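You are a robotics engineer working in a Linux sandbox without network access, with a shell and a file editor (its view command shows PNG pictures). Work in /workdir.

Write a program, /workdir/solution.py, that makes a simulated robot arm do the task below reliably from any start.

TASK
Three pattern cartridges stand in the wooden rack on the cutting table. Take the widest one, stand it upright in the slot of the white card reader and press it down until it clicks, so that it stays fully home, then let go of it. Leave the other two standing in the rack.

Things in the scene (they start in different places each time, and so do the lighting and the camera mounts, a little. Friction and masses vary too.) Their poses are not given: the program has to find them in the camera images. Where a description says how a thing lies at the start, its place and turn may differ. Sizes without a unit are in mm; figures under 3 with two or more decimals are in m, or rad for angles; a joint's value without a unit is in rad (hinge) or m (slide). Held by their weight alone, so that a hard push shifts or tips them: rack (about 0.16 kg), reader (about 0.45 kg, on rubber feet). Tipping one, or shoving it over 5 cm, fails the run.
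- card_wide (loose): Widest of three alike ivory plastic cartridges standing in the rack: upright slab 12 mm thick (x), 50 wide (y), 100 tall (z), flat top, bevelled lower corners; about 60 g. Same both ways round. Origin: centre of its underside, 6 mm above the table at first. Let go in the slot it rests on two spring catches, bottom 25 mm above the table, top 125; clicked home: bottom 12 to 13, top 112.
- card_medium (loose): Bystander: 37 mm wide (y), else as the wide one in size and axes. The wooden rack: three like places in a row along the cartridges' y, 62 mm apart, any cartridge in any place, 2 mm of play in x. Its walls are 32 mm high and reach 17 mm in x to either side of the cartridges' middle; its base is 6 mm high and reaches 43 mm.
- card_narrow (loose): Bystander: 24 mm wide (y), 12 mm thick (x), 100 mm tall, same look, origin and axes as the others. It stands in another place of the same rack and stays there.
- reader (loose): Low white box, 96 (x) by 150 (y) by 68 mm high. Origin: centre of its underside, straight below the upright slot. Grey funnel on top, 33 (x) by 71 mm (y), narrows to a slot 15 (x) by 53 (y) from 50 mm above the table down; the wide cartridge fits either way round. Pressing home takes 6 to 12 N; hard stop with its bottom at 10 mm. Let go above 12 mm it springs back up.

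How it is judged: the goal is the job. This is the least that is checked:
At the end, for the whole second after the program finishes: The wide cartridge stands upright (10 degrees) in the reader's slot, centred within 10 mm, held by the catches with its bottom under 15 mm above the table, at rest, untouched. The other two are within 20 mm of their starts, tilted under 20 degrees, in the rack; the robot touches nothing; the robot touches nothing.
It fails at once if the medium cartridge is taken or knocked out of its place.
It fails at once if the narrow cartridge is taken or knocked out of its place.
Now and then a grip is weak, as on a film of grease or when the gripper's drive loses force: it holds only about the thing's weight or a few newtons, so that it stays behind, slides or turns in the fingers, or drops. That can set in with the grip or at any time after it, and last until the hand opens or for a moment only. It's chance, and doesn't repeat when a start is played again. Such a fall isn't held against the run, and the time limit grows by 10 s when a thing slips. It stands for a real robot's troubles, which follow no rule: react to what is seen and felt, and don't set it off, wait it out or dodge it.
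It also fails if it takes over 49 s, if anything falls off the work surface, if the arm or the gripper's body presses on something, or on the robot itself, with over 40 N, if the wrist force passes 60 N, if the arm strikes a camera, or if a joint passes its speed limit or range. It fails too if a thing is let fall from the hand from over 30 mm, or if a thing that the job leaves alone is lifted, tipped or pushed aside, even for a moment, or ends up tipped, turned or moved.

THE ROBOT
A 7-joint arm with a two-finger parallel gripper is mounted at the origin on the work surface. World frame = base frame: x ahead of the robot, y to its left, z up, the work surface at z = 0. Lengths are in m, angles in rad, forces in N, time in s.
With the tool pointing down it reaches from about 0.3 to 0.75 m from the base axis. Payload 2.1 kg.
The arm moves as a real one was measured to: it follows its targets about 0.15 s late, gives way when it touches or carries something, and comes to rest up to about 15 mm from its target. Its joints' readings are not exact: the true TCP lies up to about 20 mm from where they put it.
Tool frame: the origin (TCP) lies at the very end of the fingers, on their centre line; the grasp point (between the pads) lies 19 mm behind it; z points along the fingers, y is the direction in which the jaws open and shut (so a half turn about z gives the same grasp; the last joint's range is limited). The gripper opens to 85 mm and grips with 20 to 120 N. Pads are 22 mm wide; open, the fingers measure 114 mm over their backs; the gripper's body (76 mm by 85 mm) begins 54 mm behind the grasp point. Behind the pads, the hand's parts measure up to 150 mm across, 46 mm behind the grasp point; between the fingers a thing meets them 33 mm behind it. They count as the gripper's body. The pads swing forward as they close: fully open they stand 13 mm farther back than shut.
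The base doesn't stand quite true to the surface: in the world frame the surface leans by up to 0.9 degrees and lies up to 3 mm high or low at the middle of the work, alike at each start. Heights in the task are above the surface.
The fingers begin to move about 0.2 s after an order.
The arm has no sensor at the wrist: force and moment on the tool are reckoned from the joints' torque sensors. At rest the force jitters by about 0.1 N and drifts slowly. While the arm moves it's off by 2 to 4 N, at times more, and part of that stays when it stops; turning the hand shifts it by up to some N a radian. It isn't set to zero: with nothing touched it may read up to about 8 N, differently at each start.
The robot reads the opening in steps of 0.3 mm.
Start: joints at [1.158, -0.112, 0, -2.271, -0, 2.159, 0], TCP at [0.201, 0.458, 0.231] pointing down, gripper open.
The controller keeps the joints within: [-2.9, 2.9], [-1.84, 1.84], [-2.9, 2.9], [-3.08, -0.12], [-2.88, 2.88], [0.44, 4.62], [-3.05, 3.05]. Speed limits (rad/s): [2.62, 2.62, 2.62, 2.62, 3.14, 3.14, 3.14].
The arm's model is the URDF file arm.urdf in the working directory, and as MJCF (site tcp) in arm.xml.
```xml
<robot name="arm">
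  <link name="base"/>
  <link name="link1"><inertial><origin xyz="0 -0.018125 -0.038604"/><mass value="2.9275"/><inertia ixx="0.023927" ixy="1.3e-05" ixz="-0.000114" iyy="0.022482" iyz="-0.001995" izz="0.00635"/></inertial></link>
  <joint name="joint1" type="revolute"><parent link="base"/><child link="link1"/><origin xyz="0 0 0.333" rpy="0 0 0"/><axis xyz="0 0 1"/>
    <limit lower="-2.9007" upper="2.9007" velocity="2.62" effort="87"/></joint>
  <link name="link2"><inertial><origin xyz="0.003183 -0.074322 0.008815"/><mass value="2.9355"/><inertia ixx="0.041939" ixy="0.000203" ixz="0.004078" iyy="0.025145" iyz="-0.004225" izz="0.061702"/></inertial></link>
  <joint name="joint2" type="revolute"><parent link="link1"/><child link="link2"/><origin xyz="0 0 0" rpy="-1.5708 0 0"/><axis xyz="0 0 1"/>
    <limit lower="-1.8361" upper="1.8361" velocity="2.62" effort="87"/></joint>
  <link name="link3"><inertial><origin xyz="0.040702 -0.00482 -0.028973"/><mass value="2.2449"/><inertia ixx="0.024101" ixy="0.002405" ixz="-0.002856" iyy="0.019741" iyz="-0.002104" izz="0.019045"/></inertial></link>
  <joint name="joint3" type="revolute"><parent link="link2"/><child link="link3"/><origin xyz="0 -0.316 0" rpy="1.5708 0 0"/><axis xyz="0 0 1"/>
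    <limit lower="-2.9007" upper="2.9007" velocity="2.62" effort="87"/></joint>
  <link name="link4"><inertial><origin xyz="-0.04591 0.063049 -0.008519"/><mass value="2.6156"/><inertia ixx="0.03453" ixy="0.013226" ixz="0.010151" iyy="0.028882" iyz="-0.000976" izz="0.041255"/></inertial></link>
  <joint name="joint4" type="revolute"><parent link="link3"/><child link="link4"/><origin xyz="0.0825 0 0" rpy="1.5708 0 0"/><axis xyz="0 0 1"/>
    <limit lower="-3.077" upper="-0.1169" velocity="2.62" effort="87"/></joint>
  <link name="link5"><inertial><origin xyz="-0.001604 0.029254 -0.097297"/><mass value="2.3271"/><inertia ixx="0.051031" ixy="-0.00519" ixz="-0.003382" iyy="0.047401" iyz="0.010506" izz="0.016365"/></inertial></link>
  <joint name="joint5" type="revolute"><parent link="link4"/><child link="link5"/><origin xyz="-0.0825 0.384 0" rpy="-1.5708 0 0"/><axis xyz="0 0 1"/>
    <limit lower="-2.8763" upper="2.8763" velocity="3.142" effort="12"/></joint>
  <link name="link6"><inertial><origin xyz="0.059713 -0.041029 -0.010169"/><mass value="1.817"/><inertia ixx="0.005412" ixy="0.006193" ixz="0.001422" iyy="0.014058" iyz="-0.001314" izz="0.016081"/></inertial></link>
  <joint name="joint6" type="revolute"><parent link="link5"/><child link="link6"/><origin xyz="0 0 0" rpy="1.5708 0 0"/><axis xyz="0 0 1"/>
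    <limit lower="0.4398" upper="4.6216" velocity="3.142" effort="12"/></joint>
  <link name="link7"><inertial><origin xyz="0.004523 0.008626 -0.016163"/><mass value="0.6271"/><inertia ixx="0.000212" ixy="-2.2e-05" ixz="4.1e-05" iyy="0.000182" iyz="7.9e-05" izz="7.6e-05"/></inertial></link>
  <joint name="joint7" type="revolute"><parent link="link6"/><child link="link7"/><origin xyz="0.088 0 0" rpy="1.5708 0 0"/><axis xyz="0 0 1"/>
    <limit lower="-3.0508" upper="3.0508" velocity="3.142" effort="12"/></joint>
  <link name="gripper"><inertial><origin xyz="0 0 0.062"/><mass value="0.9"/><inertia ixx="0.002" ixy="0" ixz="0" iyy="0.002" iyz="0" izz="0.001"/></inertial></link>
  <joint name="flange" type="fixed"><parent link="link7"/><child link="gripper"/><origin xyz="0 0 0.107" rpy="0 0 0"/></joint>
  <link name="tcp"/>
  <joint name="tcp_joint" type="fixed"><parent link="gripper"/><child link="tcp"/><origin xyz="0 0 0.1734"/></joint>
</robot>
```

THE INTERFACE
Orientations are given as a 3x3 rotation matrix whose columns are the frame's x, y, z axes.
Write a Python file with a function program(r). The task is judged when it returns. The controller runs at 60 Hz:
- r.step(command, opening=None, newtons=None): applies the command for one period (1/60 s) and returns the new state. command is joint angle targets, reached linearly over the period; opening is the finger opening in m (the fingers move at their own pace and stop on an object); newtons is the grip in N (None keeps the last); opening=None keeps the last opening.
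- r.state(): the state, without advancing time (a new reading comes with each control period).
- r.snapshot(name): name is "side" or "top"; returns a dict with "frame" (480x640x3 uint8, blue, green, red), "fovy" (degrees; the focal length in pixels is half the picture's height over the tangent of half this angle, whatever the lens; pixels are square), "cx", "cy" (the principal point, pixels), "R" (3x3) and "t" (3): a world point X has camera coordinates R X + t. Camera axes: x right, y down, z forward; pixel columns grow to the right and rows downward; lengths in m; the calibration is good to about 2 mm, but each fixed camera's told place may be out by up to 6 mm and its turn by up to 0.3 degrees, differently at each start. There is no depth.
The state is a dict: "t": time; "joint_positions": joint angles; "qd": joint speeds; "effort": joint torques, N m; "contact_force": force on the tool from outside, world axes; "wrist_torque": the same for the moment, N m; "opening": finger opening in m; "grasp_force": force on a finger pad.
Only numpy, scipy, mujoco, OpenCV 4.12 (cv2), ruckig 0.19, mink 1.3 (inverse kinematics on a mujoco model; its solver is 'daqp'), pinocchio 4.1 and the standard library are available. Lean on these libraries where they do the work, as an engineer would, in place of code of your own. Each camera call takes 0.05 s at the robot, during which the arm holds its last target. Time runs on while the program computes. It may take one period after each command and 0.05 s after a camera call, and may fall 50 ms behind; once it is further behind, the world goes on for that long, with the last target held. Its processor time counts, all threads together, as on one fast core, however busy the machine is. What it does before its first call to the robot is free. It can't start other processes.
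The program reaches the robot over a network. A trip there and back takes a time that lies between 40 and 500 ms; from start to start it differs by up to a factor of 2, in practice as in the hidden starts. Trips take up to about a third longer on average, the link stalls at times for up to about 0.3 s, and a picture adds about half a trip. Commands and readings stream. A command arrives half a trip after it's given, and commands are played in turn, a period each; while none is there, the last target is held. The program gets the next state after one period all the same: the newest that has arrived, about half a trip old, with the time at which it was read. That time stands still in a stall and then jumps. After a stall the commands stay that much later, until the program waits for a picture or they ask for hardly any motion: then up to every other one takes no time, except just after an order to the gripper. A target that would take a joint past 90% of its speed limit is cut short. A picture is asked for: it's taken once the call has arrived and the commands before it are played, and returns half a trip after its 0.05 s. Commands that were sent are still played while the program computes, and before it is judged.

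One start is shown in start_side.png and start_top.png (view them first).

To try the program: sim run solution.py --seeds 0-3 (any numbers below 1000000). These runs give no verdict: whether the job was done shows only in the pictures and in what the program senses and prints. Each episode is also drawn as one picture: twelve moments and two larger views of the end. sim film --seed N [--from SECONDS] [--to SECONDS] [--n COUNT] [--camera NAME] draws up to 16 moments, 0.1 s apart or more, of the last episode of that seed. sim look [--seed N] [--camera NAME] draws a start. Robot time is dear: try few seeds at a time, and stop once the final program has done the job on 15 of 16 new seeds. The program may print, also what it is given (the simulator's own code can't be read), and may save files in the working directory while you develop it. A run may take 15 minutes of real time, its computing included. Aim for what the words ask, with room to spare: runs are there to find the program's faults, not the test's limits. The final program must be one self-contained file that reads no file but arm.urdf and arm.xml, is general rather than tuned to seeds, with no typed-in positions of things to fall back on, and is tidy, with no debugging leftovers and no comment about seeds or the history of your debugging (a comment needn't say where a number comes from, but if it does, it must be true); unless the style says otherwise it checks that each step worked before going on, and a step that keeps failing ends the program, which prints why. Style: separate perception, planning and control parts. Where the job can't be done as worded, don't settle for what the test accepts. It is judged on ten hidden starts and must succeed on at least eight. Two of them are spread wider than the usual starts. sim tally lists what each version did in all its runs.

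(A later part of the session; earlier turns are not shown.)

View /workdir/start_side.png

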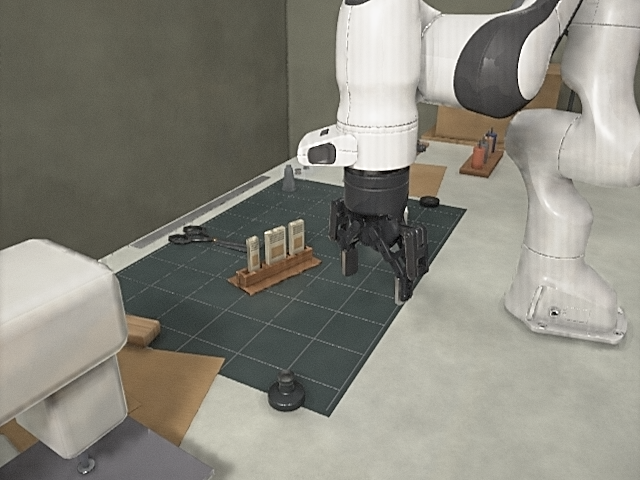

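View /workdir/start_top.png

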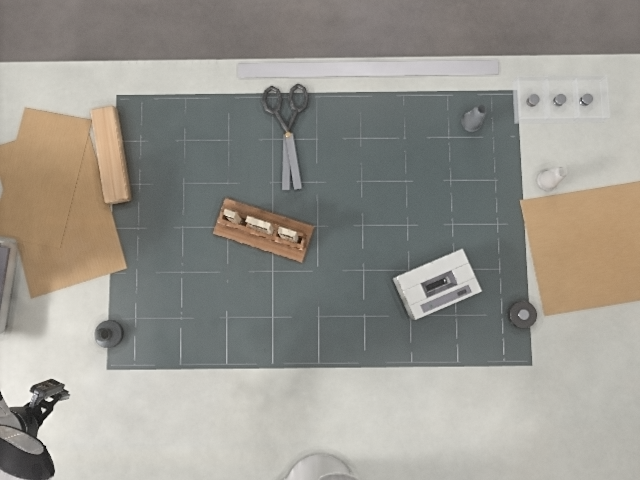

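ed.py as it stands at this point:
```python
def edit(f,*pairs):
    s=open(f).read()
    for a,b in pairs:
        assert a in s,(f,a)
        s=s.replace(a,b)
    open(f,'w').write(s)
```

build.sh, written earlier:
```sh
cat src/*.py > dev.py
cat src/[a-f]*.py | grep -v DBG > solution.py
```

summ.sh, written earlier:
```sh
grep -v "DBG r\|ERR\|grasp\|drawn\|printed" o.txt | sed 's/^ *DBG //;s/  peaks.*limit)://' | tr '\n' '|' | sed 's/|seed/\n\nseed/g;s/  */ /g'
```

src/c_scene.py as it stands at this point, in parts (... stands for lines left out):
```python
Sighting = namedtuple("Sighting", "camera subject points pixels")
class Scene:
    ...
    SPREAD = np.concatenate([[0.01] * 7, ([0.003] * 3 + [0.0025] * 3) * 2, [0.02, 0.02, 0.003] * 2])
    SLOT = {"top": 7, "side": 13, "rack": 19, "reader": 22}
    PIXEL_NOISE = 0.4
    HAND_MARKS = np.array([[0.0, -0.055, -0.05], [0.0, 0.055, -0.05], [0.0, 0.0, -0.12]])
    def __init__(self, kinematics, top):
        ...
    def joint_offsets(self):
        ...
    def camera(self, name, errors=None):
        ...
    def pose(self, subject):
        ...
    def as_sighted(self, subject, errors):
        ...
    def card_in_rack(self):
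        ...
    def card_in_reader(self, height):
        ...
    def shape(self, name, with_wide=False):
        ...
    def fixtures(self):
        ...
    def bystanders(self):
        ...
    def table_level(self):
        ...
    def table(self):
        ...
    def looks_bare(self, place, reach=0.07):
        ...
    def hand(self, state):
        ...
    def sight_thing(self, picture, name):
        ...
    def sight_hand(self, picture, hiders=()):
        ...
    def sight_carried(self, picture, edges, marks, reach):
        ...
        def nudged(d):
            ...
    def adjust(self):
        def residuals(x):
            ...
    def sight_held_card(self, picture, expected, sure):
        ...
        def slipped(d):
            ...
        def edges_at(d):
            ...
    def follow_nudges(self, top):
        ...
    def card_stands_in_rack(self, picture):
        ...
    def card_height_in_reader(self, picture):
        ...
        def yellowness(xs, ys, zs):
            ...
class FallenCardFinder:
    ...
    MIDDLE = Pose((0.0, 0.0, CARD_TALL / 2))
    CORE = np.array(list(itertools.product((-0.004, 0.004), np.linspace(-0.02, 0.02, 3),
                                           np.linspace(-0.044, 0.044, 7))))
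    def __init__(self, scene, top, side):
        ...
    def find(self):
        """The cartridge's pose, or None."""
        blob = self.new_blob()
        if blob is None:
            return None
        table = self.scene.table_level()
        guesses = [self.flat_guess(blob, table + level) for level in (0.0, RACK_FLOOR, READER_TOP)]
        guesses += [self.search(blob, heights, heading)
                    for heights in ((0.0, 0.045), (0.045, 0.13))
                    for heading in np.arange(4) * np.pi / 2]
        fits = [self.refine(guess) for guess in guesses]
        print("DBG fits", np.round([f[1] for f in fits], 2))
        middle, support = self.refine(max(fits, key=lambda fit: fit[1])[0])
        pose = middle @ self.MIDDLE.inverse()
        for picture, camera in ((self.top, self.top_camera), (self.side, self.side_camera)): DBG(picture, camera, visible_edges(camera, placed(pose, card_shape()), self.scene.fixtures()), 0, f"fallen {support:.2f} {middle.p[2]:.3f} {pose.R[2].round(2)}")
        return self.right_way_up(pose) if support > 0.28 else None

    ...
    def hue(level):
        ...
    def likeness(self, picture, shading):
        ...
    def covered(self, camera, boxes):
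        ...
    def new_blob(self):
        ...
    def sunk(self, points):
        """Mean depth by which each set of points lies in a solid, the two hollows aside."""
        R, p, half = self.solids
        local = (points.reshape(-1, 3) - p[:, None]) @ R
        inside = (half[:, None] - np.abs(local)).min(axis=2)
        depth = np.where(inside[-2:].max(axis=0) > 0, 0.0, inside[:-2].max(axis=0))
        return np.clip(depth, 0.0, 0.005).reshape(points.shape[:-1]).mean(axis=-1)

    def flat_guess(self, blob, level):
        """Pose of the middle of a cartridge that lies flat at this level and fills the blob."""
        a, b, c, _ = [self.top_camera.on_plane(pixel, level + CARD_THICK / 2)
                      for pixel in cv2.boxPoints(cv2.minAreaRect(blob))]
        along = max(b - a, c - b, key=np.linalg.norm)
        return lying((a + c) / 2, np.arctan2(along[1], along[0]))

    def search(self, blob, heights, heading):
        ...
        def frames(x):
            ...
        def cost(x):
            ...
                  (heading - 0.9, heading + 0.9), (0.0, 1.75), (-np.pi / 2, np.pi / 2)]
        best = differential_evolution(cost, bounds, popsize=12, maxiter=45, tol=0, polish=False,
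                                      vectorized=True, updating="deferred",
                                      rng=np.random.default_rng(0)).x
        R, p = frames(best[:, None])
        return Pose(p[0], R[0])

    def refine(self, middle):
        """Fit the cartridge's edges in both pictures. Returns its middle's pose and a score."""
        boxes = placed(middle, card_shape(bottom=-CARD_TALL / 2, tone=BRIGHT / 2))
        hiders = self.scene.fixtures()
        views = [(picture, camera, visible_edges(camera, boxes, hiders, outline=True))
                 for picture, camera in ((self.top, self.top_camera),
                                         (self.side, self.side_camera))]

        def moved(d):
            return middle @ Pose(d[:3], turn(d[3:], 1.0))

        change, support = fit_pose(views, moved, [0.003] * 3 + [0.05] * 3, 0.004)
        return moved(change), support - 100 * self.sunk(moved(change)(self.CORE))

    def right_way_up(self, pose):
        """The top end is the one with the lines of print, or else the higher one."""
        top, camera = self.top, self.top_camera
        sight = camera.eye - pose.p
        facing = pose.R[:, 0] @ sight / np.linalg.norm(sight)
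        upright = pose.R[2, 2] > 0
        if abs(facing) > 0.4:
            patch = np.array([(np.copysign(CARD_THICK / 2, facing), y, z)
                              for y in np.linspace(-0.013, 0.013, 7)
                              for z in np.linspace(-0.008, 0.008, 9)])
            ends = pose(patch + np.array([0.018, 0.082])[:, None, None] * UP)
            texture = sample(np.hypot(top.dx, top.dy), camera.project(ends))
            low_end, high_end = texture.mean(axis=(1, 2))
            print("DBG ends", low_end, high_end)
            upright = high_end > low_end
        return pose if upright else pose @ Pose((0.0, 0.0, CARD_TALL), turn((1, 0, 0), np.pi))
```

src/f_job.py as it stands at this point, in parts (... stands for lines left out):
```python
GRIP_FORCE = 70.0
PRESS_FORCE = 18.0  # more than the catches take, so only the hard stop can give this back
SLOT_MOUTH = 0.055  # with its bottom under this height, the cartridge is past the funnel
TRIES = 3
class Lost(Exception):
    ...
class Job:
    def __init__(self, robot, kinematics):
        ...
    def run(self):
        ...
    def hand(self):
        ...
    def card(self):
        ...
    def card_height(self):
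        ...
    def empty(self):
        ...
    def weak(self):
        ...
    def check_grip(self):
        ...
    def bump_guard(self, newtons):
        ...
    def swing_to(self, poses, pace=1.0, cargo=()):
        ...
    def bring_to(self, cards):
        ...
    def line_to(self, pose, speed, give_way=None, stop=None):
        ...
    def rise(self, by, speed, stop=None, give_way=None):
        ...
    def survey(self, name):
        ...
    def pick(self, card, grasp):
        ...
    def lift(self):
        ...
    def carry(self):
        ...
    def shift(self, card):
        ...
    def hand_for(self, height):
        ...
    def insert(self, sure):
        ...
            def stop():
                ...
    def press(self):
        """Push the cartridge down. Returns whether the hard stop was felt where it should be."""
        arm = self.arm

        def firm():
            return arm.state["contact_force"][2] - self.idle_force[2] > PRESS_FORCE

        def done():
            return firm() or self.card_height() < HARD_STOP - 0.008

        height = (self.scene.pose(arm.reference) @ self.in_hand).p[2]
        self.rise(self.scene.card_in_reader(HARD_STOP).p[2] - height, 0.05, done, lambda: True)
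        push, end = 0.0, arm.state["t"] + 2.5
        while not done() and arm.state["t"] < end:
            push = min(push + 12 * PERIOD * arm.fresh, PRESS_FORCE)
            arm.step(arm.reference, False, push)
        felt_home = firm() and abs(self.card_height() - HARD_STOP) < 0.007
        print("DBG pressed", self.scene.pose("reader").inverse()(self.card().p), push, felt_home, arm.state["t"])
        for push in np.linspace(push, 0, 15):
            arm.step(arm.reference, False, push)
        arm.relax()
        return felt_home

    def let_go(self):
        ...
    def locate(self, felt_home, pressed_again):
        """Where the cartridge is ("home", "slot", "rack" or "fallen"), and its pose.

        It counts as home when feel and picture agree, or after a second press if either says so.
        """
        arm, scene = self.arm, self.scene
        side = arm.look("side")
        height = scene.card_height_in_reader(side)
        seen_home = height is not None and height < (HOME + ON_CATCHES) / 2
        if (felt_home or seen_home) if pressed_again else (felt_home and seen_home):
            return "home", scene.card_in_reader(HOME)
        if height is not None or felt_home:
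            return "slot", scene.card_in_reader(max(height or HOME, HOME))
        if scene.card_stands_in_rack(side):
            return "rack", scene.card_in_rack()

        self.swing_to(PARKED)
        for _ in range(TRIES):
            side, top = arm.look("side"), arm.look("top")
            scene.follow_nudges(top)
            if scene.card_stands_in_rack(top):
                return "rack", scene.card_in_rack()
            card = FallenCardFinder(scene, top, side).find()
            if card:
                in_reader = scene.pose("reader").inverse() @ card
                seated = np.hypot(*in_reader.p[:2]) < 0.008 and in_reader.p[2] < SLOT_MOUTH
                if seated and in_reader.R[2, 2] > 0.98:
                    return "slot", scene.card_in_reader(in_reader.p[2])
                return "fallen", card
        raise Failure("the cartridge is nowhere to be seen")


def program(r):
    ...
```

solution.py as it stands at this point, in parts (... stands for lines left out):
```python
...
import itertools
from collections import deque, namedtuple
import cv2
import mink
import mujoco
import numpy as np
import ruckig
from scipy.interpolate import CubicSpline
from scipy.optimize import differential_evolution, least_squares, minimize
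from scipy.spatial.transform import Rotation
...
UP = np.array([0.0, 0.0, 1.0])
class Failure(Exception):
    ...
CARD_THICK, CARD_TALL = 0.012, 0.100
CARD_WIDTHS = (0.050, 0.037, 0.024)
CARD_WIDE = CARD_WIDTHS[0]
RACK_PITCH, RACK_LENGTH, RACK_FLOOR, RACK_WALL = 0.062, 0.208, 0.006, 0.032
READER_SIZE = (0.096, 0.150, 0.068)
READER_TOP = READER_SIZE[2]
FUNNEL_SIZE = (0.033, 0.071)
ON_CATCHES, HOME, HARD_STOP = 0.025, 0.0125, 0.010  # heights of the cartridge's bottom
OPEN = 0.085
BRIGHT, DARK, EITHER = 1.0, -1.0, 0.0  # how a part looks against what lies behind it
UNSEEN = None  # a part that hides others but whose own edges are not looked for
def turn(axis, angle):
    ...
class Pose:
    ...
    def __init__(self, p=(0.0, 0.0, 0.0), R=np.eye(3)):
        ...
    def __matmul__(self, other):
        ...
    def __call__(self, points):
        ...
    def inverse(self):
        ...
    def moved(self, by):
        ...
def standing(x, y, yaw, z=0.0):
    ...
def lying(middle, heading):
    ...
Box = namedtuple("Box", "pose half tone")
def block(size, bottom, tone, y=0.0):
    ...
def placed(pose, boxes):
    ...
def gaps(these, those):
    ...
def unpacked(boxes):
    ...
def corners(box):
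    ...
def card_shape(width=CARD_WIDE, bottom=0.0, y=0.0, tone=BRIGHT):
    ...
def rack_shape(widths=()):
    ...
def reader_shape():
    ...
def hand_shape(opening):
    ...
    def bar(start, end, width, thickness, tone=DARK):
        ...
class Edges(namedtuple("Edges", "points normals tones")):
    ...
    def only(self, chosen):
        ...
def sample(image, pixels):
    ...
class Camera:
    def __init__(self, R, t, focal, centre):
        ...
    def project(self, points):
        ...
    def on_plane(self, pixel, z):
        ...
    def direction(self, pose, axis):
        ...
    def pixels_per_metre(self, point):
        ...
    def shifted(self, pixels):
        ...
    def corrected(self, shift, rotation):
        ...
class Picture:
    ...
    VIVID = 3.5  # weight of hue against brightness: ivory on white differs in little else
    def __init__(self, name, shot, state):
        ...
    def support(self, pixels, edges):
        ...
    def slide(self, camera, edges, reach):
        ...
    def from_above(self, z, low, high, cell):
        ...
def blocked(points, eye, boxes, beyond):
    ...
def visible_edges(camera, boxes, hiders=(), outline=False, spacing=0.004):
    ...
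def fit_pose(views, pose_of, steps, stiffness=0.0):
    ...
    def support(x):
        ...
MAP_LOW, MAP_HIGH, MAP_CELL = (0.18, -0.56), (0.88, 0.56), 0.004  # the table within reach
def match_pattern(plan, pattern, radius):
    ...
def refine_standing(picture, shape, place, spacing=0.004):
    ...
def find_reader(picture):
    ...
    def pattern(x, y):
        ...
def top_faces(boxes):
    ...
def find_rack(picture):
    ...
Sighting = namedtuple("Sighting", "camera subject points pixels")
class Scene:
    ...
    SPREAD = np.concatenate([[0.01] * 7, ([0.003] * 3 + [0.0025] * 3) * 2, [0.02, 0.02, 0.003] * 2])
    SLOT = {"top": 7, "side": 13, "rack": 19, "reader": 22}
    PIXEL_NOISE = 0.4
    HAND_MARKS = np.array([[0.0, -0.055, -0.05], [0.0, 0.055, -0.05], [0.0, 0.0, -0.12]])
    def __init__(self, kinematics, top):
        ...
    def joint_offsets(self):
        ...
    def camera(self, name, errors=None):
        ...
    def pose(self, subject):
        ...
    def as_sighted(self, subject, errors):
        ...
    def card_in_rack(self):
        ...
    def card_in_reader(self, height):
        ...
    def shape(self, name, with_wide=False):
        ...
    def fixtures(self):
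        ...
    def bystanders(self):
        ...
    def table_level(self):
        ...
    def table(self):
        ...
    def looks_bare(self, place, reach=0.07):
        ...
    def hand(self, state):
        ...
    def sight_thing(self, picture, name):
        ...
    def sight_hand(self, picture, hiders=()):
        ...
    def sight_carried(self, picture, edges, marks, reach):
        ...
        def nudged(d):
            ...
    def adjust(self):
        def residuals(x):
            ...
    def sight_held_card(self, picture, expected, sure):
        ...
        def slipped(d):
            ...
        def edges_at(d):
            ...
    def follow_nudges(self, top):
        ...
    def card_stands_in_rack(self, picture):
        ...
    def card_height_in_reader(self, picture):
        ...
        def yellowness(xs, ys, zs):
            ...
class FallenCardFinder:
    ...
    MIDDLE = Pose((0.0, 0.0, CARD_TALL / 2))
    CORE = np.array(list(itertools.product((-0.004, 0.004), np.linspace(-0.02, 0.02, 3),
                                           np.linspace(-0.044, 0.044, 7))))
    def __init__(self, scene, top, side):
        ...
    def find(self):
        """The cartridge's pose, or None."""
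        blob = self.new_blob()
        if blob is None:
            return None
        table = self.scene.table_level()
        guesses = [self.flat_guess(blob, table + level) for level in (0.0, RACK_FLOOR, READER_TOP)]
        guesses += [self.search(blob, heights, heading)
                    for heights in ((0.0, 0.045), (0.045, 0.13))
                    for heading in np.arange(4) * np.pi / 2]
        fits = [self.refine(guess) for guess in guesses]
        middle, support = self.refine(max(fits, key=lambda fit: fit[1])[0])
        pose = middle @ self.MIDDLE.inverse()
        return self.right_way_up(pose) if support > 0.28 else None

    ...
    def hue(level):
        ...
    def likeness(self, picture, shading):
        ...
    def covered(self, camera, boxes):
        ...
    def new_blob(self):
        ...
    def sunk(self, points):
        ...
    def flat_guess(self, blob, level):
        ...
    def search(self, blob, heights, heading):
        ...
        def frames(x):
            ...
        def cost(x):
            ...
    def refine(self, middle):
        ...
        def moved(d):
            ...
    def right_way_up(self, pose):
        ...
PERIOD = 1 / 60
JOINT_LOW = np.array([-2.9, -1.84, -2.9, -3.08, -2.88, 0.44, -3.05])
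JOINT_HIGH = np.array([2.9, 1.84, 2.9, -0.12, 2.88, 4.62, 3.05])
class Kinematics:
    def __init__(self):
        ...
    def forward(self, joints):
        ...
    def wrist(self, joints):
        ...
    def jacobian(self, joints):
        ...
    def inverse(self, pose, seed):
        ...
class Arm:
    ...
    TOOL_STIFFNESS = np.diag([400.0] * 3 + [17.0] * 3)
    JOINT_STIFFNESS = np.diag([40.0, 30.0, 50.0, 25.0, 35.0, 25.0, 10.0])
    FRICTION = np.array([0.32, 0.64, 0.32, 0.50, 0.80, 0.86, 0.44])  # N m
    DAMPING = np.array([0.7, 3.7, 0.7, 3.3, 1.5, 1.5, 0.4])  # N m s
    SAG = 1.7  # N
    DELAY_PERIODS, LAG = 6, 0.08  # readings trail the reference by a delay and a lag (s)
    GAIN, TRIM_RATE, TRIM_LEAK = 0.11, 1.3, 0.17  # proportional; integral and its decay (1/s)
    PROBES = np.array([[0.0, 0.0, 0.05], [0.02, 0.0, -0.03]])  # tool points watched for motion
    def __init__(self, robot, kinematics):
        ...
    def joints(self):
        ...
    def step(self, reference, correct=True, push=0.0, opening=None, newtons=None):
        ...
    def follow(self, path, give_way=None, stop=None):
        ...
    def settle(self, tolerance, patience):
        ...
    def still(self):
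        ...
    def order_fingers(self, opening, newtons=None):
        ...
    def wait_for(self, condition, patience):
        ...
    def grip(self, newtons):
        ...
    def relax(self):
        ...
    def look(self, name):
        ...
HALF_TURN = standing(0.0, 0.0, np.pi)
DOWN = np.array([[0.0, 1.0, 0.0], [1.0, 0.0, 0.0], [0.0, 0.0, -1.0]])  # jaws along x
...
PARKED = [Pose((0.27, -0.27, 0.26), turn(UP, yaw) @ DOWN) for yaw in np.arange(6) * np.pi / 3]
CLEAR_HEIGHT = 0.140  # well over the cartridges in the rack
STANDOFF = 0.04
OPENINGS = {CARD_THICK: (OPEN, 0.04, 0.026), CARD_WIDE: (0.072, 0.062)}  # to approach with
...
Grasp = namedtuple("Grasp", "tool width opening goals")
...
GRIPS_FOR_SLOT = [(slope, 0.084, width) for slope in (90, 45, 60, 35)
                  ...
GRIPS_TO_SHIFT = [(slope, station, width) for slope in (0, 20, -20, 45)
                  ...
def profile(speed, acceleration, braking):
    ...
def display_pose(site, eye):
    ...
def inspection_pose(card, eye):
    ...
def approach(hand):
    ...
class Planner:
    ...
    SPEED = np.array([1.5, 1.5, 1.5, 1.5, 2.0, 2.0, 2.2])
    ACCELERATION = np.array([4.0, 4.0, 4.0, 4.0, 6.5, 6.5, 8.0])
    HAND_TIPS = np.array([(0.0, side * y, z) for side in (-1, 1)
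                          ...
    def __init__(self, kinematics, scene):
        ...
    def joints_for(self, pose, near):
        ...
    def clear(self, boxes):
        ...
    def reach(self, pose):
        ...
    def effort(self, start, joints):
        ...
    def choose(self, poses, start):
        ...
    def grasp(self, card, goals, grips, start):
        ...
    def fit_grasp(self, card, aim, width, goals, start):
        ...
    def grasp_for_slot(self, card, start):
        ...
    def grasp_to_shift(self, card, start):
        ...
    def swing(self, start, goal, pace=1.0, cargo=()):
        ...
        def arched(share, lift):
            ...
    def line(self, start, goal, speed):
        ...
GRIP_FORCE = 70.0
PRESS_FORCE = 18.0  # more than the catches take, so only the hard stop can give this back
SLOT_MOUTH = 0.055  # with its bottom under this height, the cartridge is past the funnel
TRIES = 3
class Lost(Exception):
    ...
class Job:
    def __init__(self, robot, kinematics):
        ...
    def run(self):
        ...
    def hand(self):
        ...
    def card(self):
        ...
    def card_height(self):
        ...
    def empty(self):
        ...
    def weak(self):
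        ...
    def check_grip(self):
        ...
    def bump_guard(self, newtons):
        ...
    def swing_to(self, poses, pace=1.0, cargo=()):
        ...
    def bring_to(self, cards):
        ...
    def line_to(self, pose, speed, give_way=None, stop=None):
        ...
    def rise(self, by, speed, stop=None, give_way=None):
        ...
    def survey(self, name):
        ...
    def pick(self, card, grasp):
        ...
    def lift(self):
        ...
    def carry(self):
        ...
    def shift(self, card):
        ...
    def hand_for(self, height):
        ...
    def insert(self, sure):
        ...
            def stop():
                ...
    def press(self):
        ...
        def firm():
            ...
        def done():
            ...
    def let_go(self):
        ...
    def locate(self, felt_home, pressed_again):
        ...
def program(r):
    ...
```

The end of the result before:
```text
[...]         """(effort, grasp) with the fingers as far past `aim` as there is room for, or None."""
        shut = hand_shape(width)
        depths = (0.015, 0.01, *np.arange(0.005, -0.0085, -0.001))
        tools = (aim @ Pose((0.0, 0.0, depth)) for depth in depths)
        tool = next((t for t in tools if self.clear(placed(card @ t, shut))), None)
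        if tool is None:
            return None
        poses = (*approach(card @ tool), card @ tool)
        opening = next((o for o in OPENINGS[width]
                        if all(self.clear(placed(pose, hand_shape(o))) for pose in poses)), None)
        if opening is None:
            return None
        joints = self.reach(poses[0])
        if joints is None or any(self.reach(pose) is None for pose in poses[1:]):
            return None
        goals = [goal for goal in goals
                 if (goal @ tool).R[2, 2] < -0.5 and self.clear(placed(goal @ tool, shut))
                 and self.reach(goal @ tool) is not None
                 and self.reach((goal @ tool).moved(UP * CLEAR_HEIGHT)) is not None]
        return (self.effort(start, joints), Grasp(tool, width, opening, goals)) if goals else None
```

```bash
cd /workdir; grep -n "DBG" src/[a-f]*.py; ls *.py; cat t10.py replay.py; ls data | wc -l
```

```text
src/b_vision.py:200:    print("DBG reader", place.round(4), round(match, 2), round(support, 2))
src/b_vision.py:232:    print("DBG rack", place.round(4), widths, round(match, 2), round(support, 2), round(rival, 2), (place-rough).round(3))
src/c_scene.py:100:        DBG(picture, camera, edges, shift, f"{name} {support:.2f} {shift.round(1)}")
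src/c_scene.py:134:        DBG(picture, camera, edges._replace(points=(nudged(change) @ pose.inverse())(edges.points)), 0, f"hand {support:.2f} {(camera.centre-picture.camera.centre+change[:2]).round(1)} {change[2]:.3f}")
src/c_scene.py:154:        self.DBGres = (result.fun[:-25] * .4).round(1)
src/c_scene.py:184:        DBG(picture, camera, edges_at(best + change), 0, f"held {support:.2f} {(best + change).round(3)}")
src/c_scene.py:189:            print("DBG slip believed")
src/c_scene.py:205:            print("DBG nudge", name, (now - before).round(4), round(support, 2), round(usual, 2))
src/c_scene.py:214:        support = picture.slide(camera, edges, 1)[1]; shift = np.zeros(2)  # DBG
src/c_scene.py:216:        DBG(picture, camera, edges, shift, f"inrack {support:.2f} {shift.round(1)}")
src/c_scene.py:239:        DBG(picture, camera, edges._replace(points=edges.points + card.R @ tries[scores.argmax()]), 0, f"inslot {scores.max():.2f} h={height:.3f} far={scores[abs(tries[:,2]+ON_CATCHES-height)>.007].max():.2f}")
src/c_scene.py:275:        print("DBG fits", np.round([f[1] for f in fits], 2))
src/c_scene.py:278:        for picture, camera in ((self.top, self.top_camera), (self.side, self.side_camera)): DBG(picture, camera, visible_edges(camera, placed(pose, card_shape()), self.scene.fixtures()), 0, f"fallen {support:.2f} {middle.p[2]:.3f} {pose.R[2].round(2)}")
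src/c_scene.py:387:            print("DBG ends", low_end, high_end)
src/d_control.py:114:        DBGLOG.append((reference, target, self.state, push))
src/d_control.py:134:                print("DBG settle", round(self.state["t"], 2), round(self.state["t"] - end + patience, 2), round(miss * 1e3, 1))
src/f_job.py:113:        print("DBG grasp", grasp.tool.p.round(3), grasp.tool.R[:, 2].round(2), grasp.width, grasp.opening, len(grasp.goals), arm.state["t"])
src/f_job.py:132:        DBGMISS(self, hand)
src/f_job.py:195:            print("DBG insert", self.card_height(), arm.state["t"])
src/f_job.py:219:        print("DBG pressed", self.scene.pose("reader").inverse()(self.card().p), push, felt_home, arm.state["t"])
an1.py
an2.py
an3.py
dev.py
devdrop.py
devh.py
ed.py
fitmock.py
hook_drop.py
hook_misc.py
mock.py
probe0.py
probe1.py
replay.py
show.py
showfall.py
solution.py
t1.py
t10.py
t11.py
t12.py
t13.py
t2.py
t3.py
t4.py
t5.py
t6.py
t7.py
t8.py
t9.py
trace.py
tune.py
viz.py
from dev import *
import dev,pickle,sys,glob
K=Kinematics();dev.print=lambda *a:None
for f in sorted(glob.glob('data/run_*.pkl')):
    raw=pickle.load(open(f,'rb'))[2];P=[(Picture(n,x),s) for n,x,s in raw];S=Scene(K,P[0][0])
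    for i,n in ((1,'reader'),(3,'rack')):
        S.sight_thing(*P[i],n);S.sight_hand(*P[i]);S.sight_hand(*P[i+1])
    out=[]
    for p,s in (P[1],P[3],P[5],P[-1]):
        c=S.camera('side');rd=S.pose('reader')
        body=rd([(0,y,z) for y in np.linspace(-.018,.018,7) for z in np.linspace(.07,.085,5)])
        lid=rd([(x,y,.068) for x in (-.03,.03) for y in np.linspace(-.06,.06,9)])
        yl=lambda X:np.median(sample(p.level,c.project(X)[None])[0]@(-1,.5,.5))
        out.append(round(float(yl(body)-yl(lid)),2))
    print(f,out)
from dev import *
import dev,pickle,sys
np.set_printoptions(suppress=True,linewidth=200)
K=Kinematics()
if len(sys.argv)==1:
    log,sh=pickle.load(open('data/p1.pkl','rb'));S=Scene(K,Picture('top',sh[0]['top']))
    S.sight_thing(Picture('side',sh[7]['side']),sh[7]['s'],'reader');S.sight_thing(Picture('side',sh[7]['side']),sh[7]['s'],'rack')
    for k,n in [(2,'top'),(8,'top')]+[(k,'side') for k in range(1,13)]+[(2,'top'),(8,'top')]+[(k,'side') for k in range(1,13)]:
        S.sight_hand(Picture(n,sh[k][n]),sh[k]['s'])
    print((S.errors*1e3).round())
for key in sys.argv[1:]:
    raw=pickle.load(open(f'data/run_{key}.pkl','rb'))[2];P=[(Picture(n,x),s) for n,x,s in raw];S=Scene(K,P[0][0])
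    for i,n in ((1,'reader'),(3,'rack')):
        S.sight_thing(*P[i],n);S.sight_hand(*P[i]);S.sight_hand(*P[i+1])
    S.sight_hand(*P[5],S.fixtures())
    p,s=[x for x in P if .008<x[1]['opening']<.014][-1]
    g=TOP_GRASP.inverse();S.sight_hand(p,s,placed(S.pose(s['joint_positions'])@g,card_shape()));S.sight_held_card(p,s,g)
    print((S.errors*1e3).round(),S.DBGres)
40
```

```bash
cd /workdir; cat > t14.py <<'E'
from dev import *
import dev,pickle,sys,glob,time
np.set_printoptions(suppress=True,linewidth=200)
K=Kinematics()
keys=sys.argv[1:] or [f[9:-4] for f in sorted(glob.glob('data/run_*.pkl'))]
for key in keys:
    raw=pickle.load(open(f'data/run_{key}.pkl','rb'))[2];P=[Picture(n,x,s) for n,x,s in raw]
    tops=[i for i,p in enumerate(P) if p.name=='top' and i>4]
    if not tops: continue
    dev.print=lambda *a:None
    S=Scene(K,P[0])
    for i,n in ((1,'reader'),(3,'rack')):
        S.sight_thing(P[i],n);S.sight_hand(P[i]);S.sight_hand(P[i+1])
    S.sight_hand(P[5],S.fixtures())
    dev.print=print
    for i in tops[:3]:
        print('==',key,i)
        try: S.follow_nudges(P[i])
        except Failure as e: print(e);continue
        F=FallenCardFinder(S,P[i],P[i-1]);t=time.time()
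        r=F.find();print(time.time()-t)
        if r:
            q=S.pose('reader').inverse()@r;print(q.p.round(3),q.R.round(2).tolist(),F.sunk((r@F.MIDDLE)(F.CORE))*100)
E
python t14.py 293c56; sed -i 's/support > 0.28/support > 0.18/' dev.py;  python t14.py 293c56
```

```text
== 293c56 9
DBG nudge rack [0.0001 0.     0.0021] 0.49 0.5
DBG nudge reader [ 0.0001  0.0001 -0.    ] 0.65 0.7
DBG fits [-0.12 -0.09  0.17 -0.09 -0.07 -0.08 -0.12  0.19  0.18  0.15  0.12]
DBG top fallen 0.23 0.075 [-0.09 -0.04  1.  ]
DBG side fallen 0.23 0.075 [-0.09 -0.04  1.  ]
1.7595956325531006
== 293c56 11
DBG nudge rack [0.0002 0.0003 0.0031] 0.49 0.5
DBG nudge reader [0.0002 0.     0.0018] 0.65 0.7
DBG fits [ 0.03  0.06  0.04 -0.03 -0.01  0.1  -0.02 -0.02 -0.01  0.09  0.  ]
DBG top fallen 0.10 0.037 [-0.66  0.06  0.75]
DBG side fallen 0.10 0.037 [-0.66  0.06  0.75]
1.7278809547424316
== 293c56 13
DBG nudge rack [0.0002 0.0002 0.0026] 0.49 0.5
DBG nudge reader [0.0001 0.0001 0.0009] 0.65 0.7
DBG fits [-0.12 -0.09  0.17 -0.09 -0.08 -0.01 -0.14  0.13  0.16  0.05  0.15]
DBG top fallen 0.17 0.072 [-1.    0.03  0.  ]
DBG side fallen 0.17 0.072 [-1.    0.03  0.  ]
1.81522798538208
== 293c56 9
DBG nudge rack [0.0001 0.     0.0021] 0.49 0.5
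DBG nudge reader [ 0.0001  0.0001 -0.    ] 0.65 0.7
DBG fits [-0.12 -0.09  0.17 -0.09 -0.07 -0.08 -0.12  0.19  0.18  0.15  0.12]
DBG top fallen 0.23 0.075 [-0.09 -0.04  1.  ]
DBG side fallen 0.23 0.075 [-0.09 -0.04  1.  ]
1.843958854675293
[0.    0.013 0.028] [[1.0, -0.02, 0.09], [0.02, 1.0, 0.04], [-0.09, -0.04, 1.0]] 0.0
== 293c56 11
DBG nudge rack [0.0002 0.0003 0.0031] 0.49 0.5
DBG nudge reader [0.0002 0.     0.0018] 0.65 0.7
DBG fits [ 0.03  0.06  0.04 -0.03 -0.01  0.1  -0.02 -0.02 -0.01  0.09  0.  ]
DBG top fallen 0.10 0.037 [-0.66  0.06  0.75]
DBG side fallen 0.10 0.037 [-0.66  0.06  0.75]
1.816366195678711
== 293c56 13
DBG nudge rack [0.0002 0.0002 0.0026] 0.49 0.5
DBG nudge reader [0.0001 0.0001 0.0009] 0.65 0.7
DBG fits [-0.12 -0.09  0.17 -0.09 -0.08 -0.01 -0.14  0.13  0.16  0.05  0.15]
DBG top fallen 0.17 0.072 [-1.    0.03  0.  ]
DBG side fallen 0.17 0.072 [-1.    0.03  0.  ]
1.9094867706298828
```

```bash
cd /workdir; sh build.sh; cat > t15.py <<'E'
exec(open('t14.py').read().split("    for i in tops")[0])
i=9
F=FallenCardFinder(S,P[i],P[i-1]);rd=S.pose('reader')
blob=F.new_blob();print(blob.tolist())
dev.print=lambda *a:None
out=[]
for rx in np.radians([-30,-20,-10,0,10,20,30]):
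  for ry in np.radians([-15,0,15]):
   for z in (.03,.045):
    m=rd@Pose((0,0,z),turn((1,0,0),rx)@turn((0,1,0),ry))@F.MIDDLE
    for _ in range(3): m,s=F.refine(m)
    q=rd.inverse()@m@F.MIDDLE.inverse()
    out.append((s,q.p.round(3),np.degrees(Rotation.from_matrix(q.R).as_rotvec()).round(),m))
out.sort(key=lambda o:-o[0])
for o in out[:8]: print(o[:3])
m=out[0][3];T=[]
for p,c in ((F.top,F.top_camera),(F.side,F.side_camera)):
    px=c.project(visible_edges(c,placed(m@F.MIDDLE.inverse(),card_shape()),S.fixtures()).points)
    ce=px.mean(0).round();n,k=80,8
    im=cv2.resize(cv2.getRectSubPix(p.frame,(n+1,n+1),tuple(ce)),None,fx=k,fy=k,interpolation=2)
    T.append(im.copy())
    for x in px: cv2.circle(im,tuple(map(int,(x-ce+n/2+.5)*k-.5)),2,(0,0,255),-1)
    if p is F.top: cv2.polylines(im,[((blob-ce+n/2+.5)*k).astype(np.int32)],True,(0,255,0))
    T.append(im)
cv2.imwrite('m.png',np.vstack([np.hstack(T[:2]),np.hstack(T[2:])]))
E
python t15.py 293c56
```

View /workdir/m.png

```text
[[197, 260], [205, 265], [206, 266], [207, 270], [207, 272], [205, 273], [195, 273], [186, 271], [182, 270], [176, 268], [174, 267], [172, 265], [172, 263], [173, 262], [175, 261], [182, 260]]
(np.float64(0.29549406730326305), array([-0.001, -0.004,  0.028]), array([-14.,   6.,   0.]))
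(np.float64(0.28096648089666065), array([ 0.   , -0.006,  0.031]), array([-15.,   5.,   1.]))
(np.float64(0.2002216891327687), array([-0.   ,  0.005,  0.039]), array([-17.,   0.,  -3.]))
(np.float64(0.19526776356928843), array([0.001, 0.006, 0.034]), array([ 9., -0., -3.]))
(np.float64(0.18310012380108973), array([0.005, 0.004, 0.038]), array([-18.,  -3.,   2.]))
(np.float64(0.1575302893718938), array([ 0.   , -0.   ,  0.029]), array([-2.,  2., -3.]))
(np.float64(0.1560545481705273), array([-0.001,  0.009,  0.05 ]), array([14., -1., -7.]))
(np.float64(0.1523076068733723), array([ 0.001, -0.001,  0.045]), array([ 0.,  1., -3.]))
```

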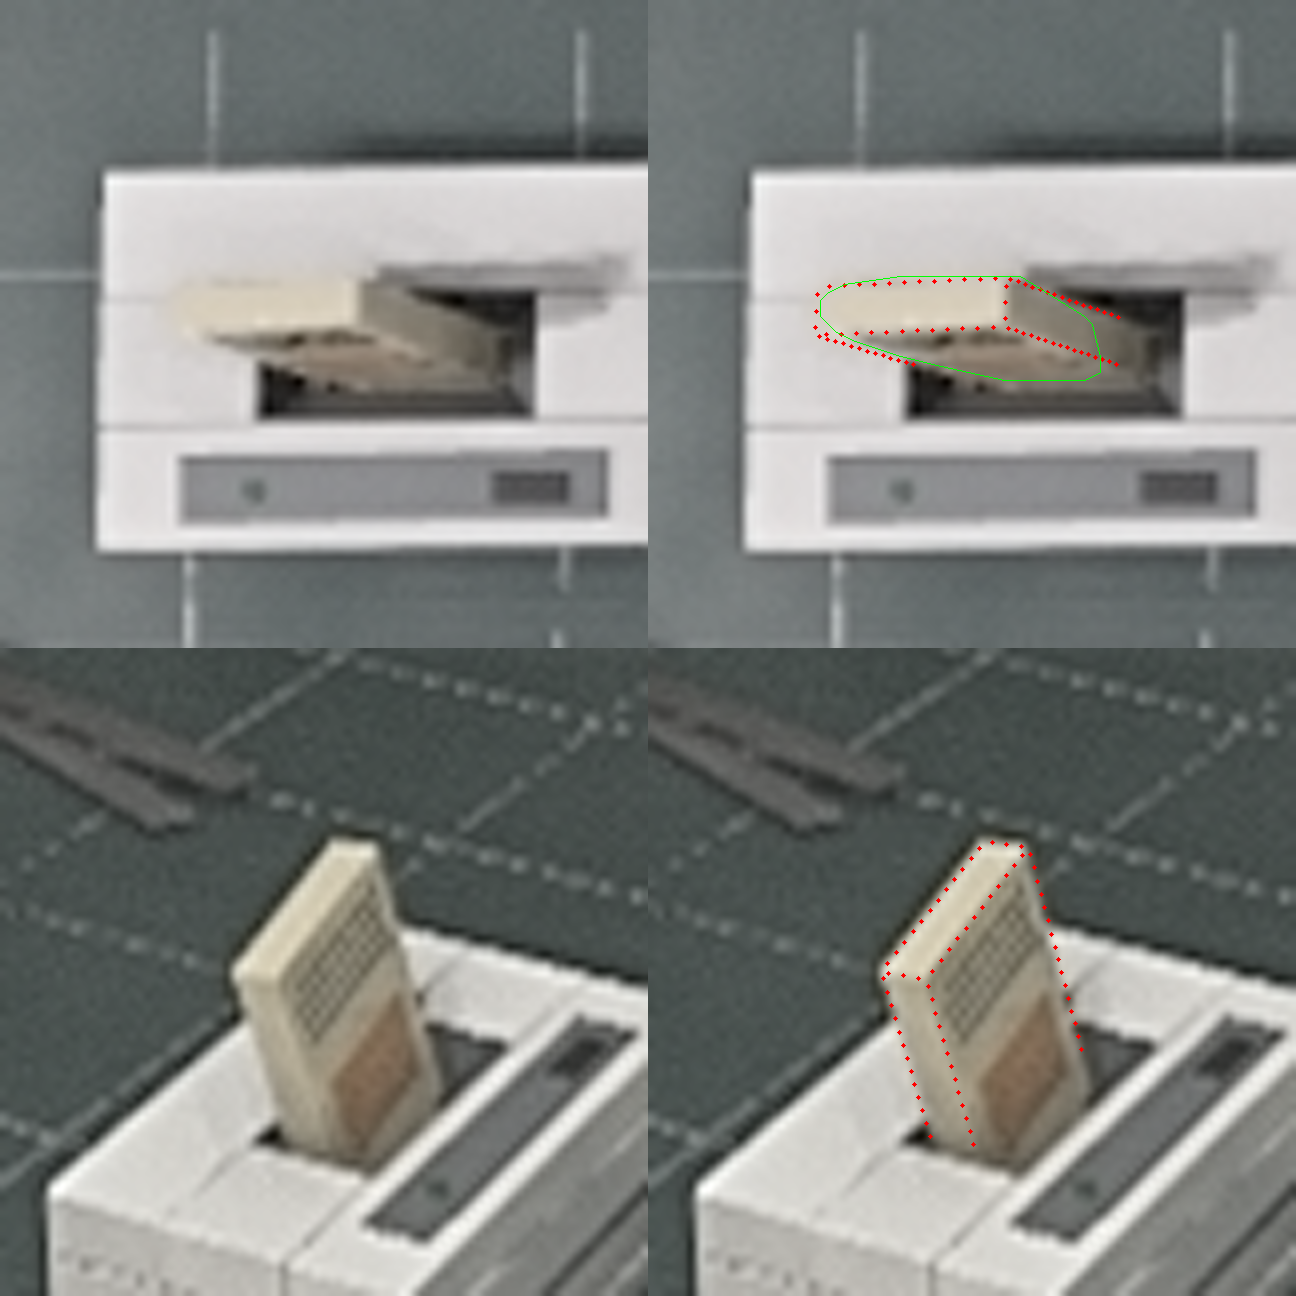

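```bash
cd /workdir; cat > e.py <<'E'
from ed import edit
edit('src/c_scene.py',
('''        blob = self.new_blob()
        if blob is None:
            return None
        table = self.scene.table_level()
        guesses = [self.flat_guess(blob, table + level) for level in (0.0, RACK_FLOOR, READER_TOP)]
        guesses += [self.search(blob, heights, heading)
                    for heights in ((0.0, 0.045), (0.045, 0.13))
                    for heading in np.arange(4) * np.pi / 2]
''','''        scene, blob = self.scene, self.new_blob()
        seats = (scene.card_in_rack(), scene.card_in_reader(ON_CATCHES))
        guesses = [self.leaning_guess(seat) for seat in seats]
        if blob is not None:
            guesses += [self.flat_guess(blob, scene.table_level() + level)
                        for level in (0.0, RACK_FLOOR, READER_TOP)]
            guesses += [self.search(blob, heights, heading)
                        for heights in ((0.0, 0.045), (0.045, 0.13))
                        for heading in np.arange(4) * np.pi / 2]
'''),
('''    def flat_guess(self''','''    def leaning_guess(self, seat):
        """Pose of the middle of a cartridge that leans in a socket, its bottom near `seat`."""
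        shifts = np.mgrid[-4:5:2, -8:9:2, 0:25:3].reshape(3, -1).T @ seat.R.T / 1000
        tries = []
        for lean in itertools.product(range(-21, 22, 7), (-7, 0, 7), [0]):
            middle = seat @ Pose(R=turn(np.radians(lean), 1.0)) @ self.MIDDLE
            scores = sum(picture.support(camera.project(edges.points + shifts[:, None]), edges)
                         for picture, camera, edges in self.views(middle))
            tries.append((scores.max(), middle.moved(shifts[scores.argmax()])))
        return max(tries, key=lambda entry: entry[0])[1]

    def flat_guess(self'''),
('''    def refine(self, middle):
        """Fit the cartridge's edges in both pictures. Returns its middle's pose and a score."""
        boxes = placed(middle, card_shape(bottom=-CARD_TALL / 2, tone=BRIGHT / 2))
        hiders = self.scene.fixtures()
        views = [(picture, camera, visible_edges(camera, boxes, hiders, outline=True))
                 for picture, camera in ((self.top, self.top_camera),
                                         (self.side, self.side_camera))]

        def moved''','''    def views(self, middle):
        """The outline that both pictures would show of a cartridge with its middle here."""
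        boxes = placed(middle, card_shape(bottom=-CARD_TALL / 2, tone=BRIGHT / 2))
        hiders = self.scene.fixtures()
        return [(picture, camera, visible_edges(camera, boxes, hiders, outline=True))
                for picture, camera in ((self.top, self.top_camera), (self.side, self.side_camera))]

    def refine(self, middle):
        """Fit the cartridge's edges in both pictures. Returns its middle's pose and a score."""
        def moved'''),
('fit_pose(views, moved,','fit_pose(self.views(middle), moved,'))
E
python e.py; sh build.sh; python t14.py | grep -v "nudge\|DBG side\|ends"
```

```text
== 293c56 9
DBG fits [ 0.18  0.3  -0.12 -0.09  0.17 -0.09 -0.07 -0.08 -0.12  0.19  0.18  0.15  0.12]
DBG top fallen 0.30 0.073 [-0.12 -0.23  0.96]
2.301510810852051
[-0.002 -0.004  0.028] [[0.99, -0.02, 0.12], [-0.01, 0.97, 0.23], [-0.12, -0.23, 0.96]] 0.0
== 293c56 11
DBG fits [ 0.18  0.3   0.03  0.06  0.04 -0.03 -0.01  0.1  -0.02 -0.02 -0.01  0.09  0.  ]
DBG top fallen 0.30 0.073 [-0.12 -0.23  0.97]
1.793675184249878
[-0.002 -0.003  0.028] [[0.99, -0.02, 0.12], [-0.01, 0.97, 0.23], [-0.12, -0.23, 0.97]] 0.0
== 293c56 13
DBG fits [ 0.18  0.3  -0.12 -0.09  0.17 -0.09 -0.08 -0.01 -0.14  0.13  0.16  0.05  0.15]
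DBG top fallen 0.30 0.074 [-0.12 -0.23  0.97]
1.5559873580932617
[-0.002 -0.003  0.028] [[0.99, -0.03, 0.12], [-0.0, 0.97, 0.23], [-0.12, -0.23, 0.97]] 0.0
== 8b7661 8
DBG fits [ 0.13  0.07  0.55  0.55  0.24 -0.01  0.31  0.26  0.51  0.01  0.18  0.17  0.23]
DBG top fallen 0.55 0.009 [-0.99 -0.03 -0.11]
2.253577470779419
[-0.074  0.     0.004] [[-0.1, -0.73, -0.68], [0.06, -0.68, 0.73], [-0.99, 0.03, 0.11]] 0.0028808518417640537
== 9af455 9
DBG fits [-0.01  0.15  0.57  0.57  0.27  0.49  0.3   0.5   0.21  0.24 -0.01  0.15  0.22]
DBG top fallen 0.57 0.005 [-1.    0.   -0.02]
1.9394779205322266
[0.074 0.349 0.002] [[-0.02, -0.24, -0.97], [0.0, -0.97, 0.24], [-1.0, -0.0, 0.02]] 0.0004700928223874591
== a83ccd 8
DBG fits [0.11 0.07 0.04 0.05 0.38 0.13 0.12 0.12 0.12 0.34 0.32 0.32 0.32]
DBG top fallen 0.40 0.069 [-1.   -0.03 -0.05]
2.259263038635254
[0.002 0.003 0.069] [[-0.06, -0.43, -0.9], [-0.01, -0.9, 0.43], [-1.0, 0.03, 0.05]] 0.018202964901043804
== babca7 8
DBG fits [ 0.27  0.07  0.02 -0.08  0.05  0.23  0.27  0.19  0.21  0.58  0.26  0.23  0.23]
DBG top fallen 0.61 0.067 [-0.4  -0.02  0.92]
1.9612793922424316
[-0.047  0.29   0.02 ] [[0.91, -0.11, 0.39], [0.1, 0.99, 0.07], [-0.4, -0.02, 0.92]] 0.0
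== babca7 12
the rack is no longer as it stood
== babca7 14
the rack is no longer as it stood
== c89af4 8
DBG fits [-0.01  0.15  0.41  0.43  0.21  0.43  0.11  0.33 -0.01  0.23  0.05  0.21  0.05]
DBG top fallen 0.46 0.016 [-0.99  0.13 -0.05]
2.0907764434814453
[-0.048  0.183  0.015] [[-0.05, 0.06, 1.0], [0.14, 0.99, -0.05], [-0.99, 0.13, -0.05]] 0.0
== cf43b4 8
DBG fits [ 0.25  0.04 -0.02 -0.04  0.06  0.11  0.29  0.32  0.15  0.29  0.31  0.31  0.24]
DBG top fallen 0.31 0.051 [-0.22  0.2   0.96]
1.7848289012908936
[-0.182 -0.464  0.007] [[-0.86, -0.5, -0.09], [0.46, -0.84, 0.28], [-0.22, 0.2, 0.96]] 0.013285028738204543
```

```bash
cd /workdir; cat > e.py <<'E'
from ed import edit
edit('src/c_scene.py',
('''        return self.right_way_up(pose) if support > 0.28 else None''',
'''        on_reader = np.linalg.norm(middle.p - scene.card_in_reader(READER_TOP).p) < 0.04
        needed = 0.2 if on_reader else 0.28  # ivory on white shows only faint edges
        return self.right_way_up(pose) if support > needed else None'''),
('if abs(facing) > 0.4:','if abs(facing) > 0.4 and abs(pose.R[2, 2]) < 0.9:'))
edit('src/f_job.py',('in_reader.R[2, 2] > 0.98:','in_reader.R[2, 2] > np.cos(np.radians(5)):'),
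('arm.fresh, PRESS_FORCE)','arm.fresh, 1.4 * PRESS_FORCE)'))
E
python e.py; sh build.sh; (cat dev.py; echo "MODE='dropin'"; cat hook_misc.py) > devh.py; sim run devh.py --seeds 33 > o.txt; sh summ.sh; echo; sim run devh.py --seeds 35 > o.txt; sh summ.sh
```

```text
seed 33: ran (26.34 s, 0.65 s of it while the program computed)| {'wrist_N': 12.18, 'joint_speed': 0.69}|side reader 0.57 [1.8 3.9]|side hand 0.36 [5.6 5.1] -0.030|top hand 0.42 [-4.6 1.2] 0.004|side rack 0.33 [-1. -0.]|side hand 0.36 [-0.1 -0.1] 0.017|top hand 0.24 [ 1.3 -0.2] 0.017|side hand 0.42 [0. 0.3] -0.009|settle 8.39 0.15 1.2|miss [-1.1 0.3 0. ]|side hand 0.36 [-0.1 0.2] -0.004|side held 0.48 [ 0. 0.002 -0.032]|side hand 0.48 [ 0.6 -0.1] -0.023|settle 15.99 1.01 1.7| The cartridge slipped from the fingers; looking for it.|side inslot 0.44 h=0.021 far=0.23|side hand 0.32 [0. 0.7] -0.002|settle 20.11 0.13 0.9|miss [-0.6 0. 0.7]|pressed [-0.00120079 -0.0009349 0.00739809] 10.999999999999993 True 22.6|side inslot 0.48 h=0.010 far=0.25| The wide cartridge is home in the reader.|side rackmoved 0.30 [-0.1 0. ]| readermoved 0.52 [-0.2 0. ]| KEY 293cda 24.9667|1 run|
seed 35: ran (44.72 s, 0.67 s of it while the program computed)| {'wrist_N': 18.77, 'joint_speed': 0.67}|side reader 0.60 [0.9 3.8]|side hand 0.41 [4.1 5.1] -0.033|top hand 0.38 [-3.7 2.2] 0.013|side rack 0.34 [ 0.4 -0.2]|side hand 0.45 [-0.3 -0.3] 0.013|top hand 0.23 [ 1.9 -0. ] -0.003|side hand 0.53 [0.3 0.5] -0.002|settle 7.78 0.14 0.6|miss [-0.4 -0.2 -0.2]| The cartridge was held too weakly to lift; looking for it.|side inrack 0.23 [0. 0.]|nudge rack [ 0. -0. 0.0014] 0.46 0.46|nudge reader [ 0. 0. -0.0003] 0.63 0.62|top inrack 0.43 [0. 0.]|side hand 0.52 [0.2 0.1] -0.009|settle 16.73 0.23 0.8|miss [ 0.3 0.7 -0.3]| The cartridge was held too weakly to lift; looking for it.|side inrack 0.24 [0. 0.]|nudge rack [ 0.0003 -0.0003 0.0043] 0.46 0.46|nudge reader [-0. 0.0001 0.0004] 0.63 0.62|top inrack 0.40 [0. 0.]|side hand 0.52 [0.1 0.4] -0.003|settle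 26.88 0.78 1.2|miss [ 0.9 0.2 -0.7]|side hand 0.42 [-0. 0.5] 0.001|side held 0.47 [ 0.002 0.002 -0.072]|side hand 0.46 [1.1 0.7] 0.011|settle 33.78 0.57 1.1| The cartridge slipped from the fingers; looking for it.|side inslot 0.49 h=0.023 far=0.39|side hand 0.38 [0.3 0.4] -0.005|settle 37.87 0.15 1.1|miss [ 0.5 -0.2 0.9]|pressed [-0.00224523 0.00076256 0.0087582 ] 15.199999999999978 True 40.6833|side inslot 0.45 h=0.012 far=0.34| The wide cartridge is home in the reader.|side rackmoved 0.34 [-0.2 1.2]| readermoved 0.57 [-0.1 0.4]| KEY 0a3927 43.3167|1 run|
```

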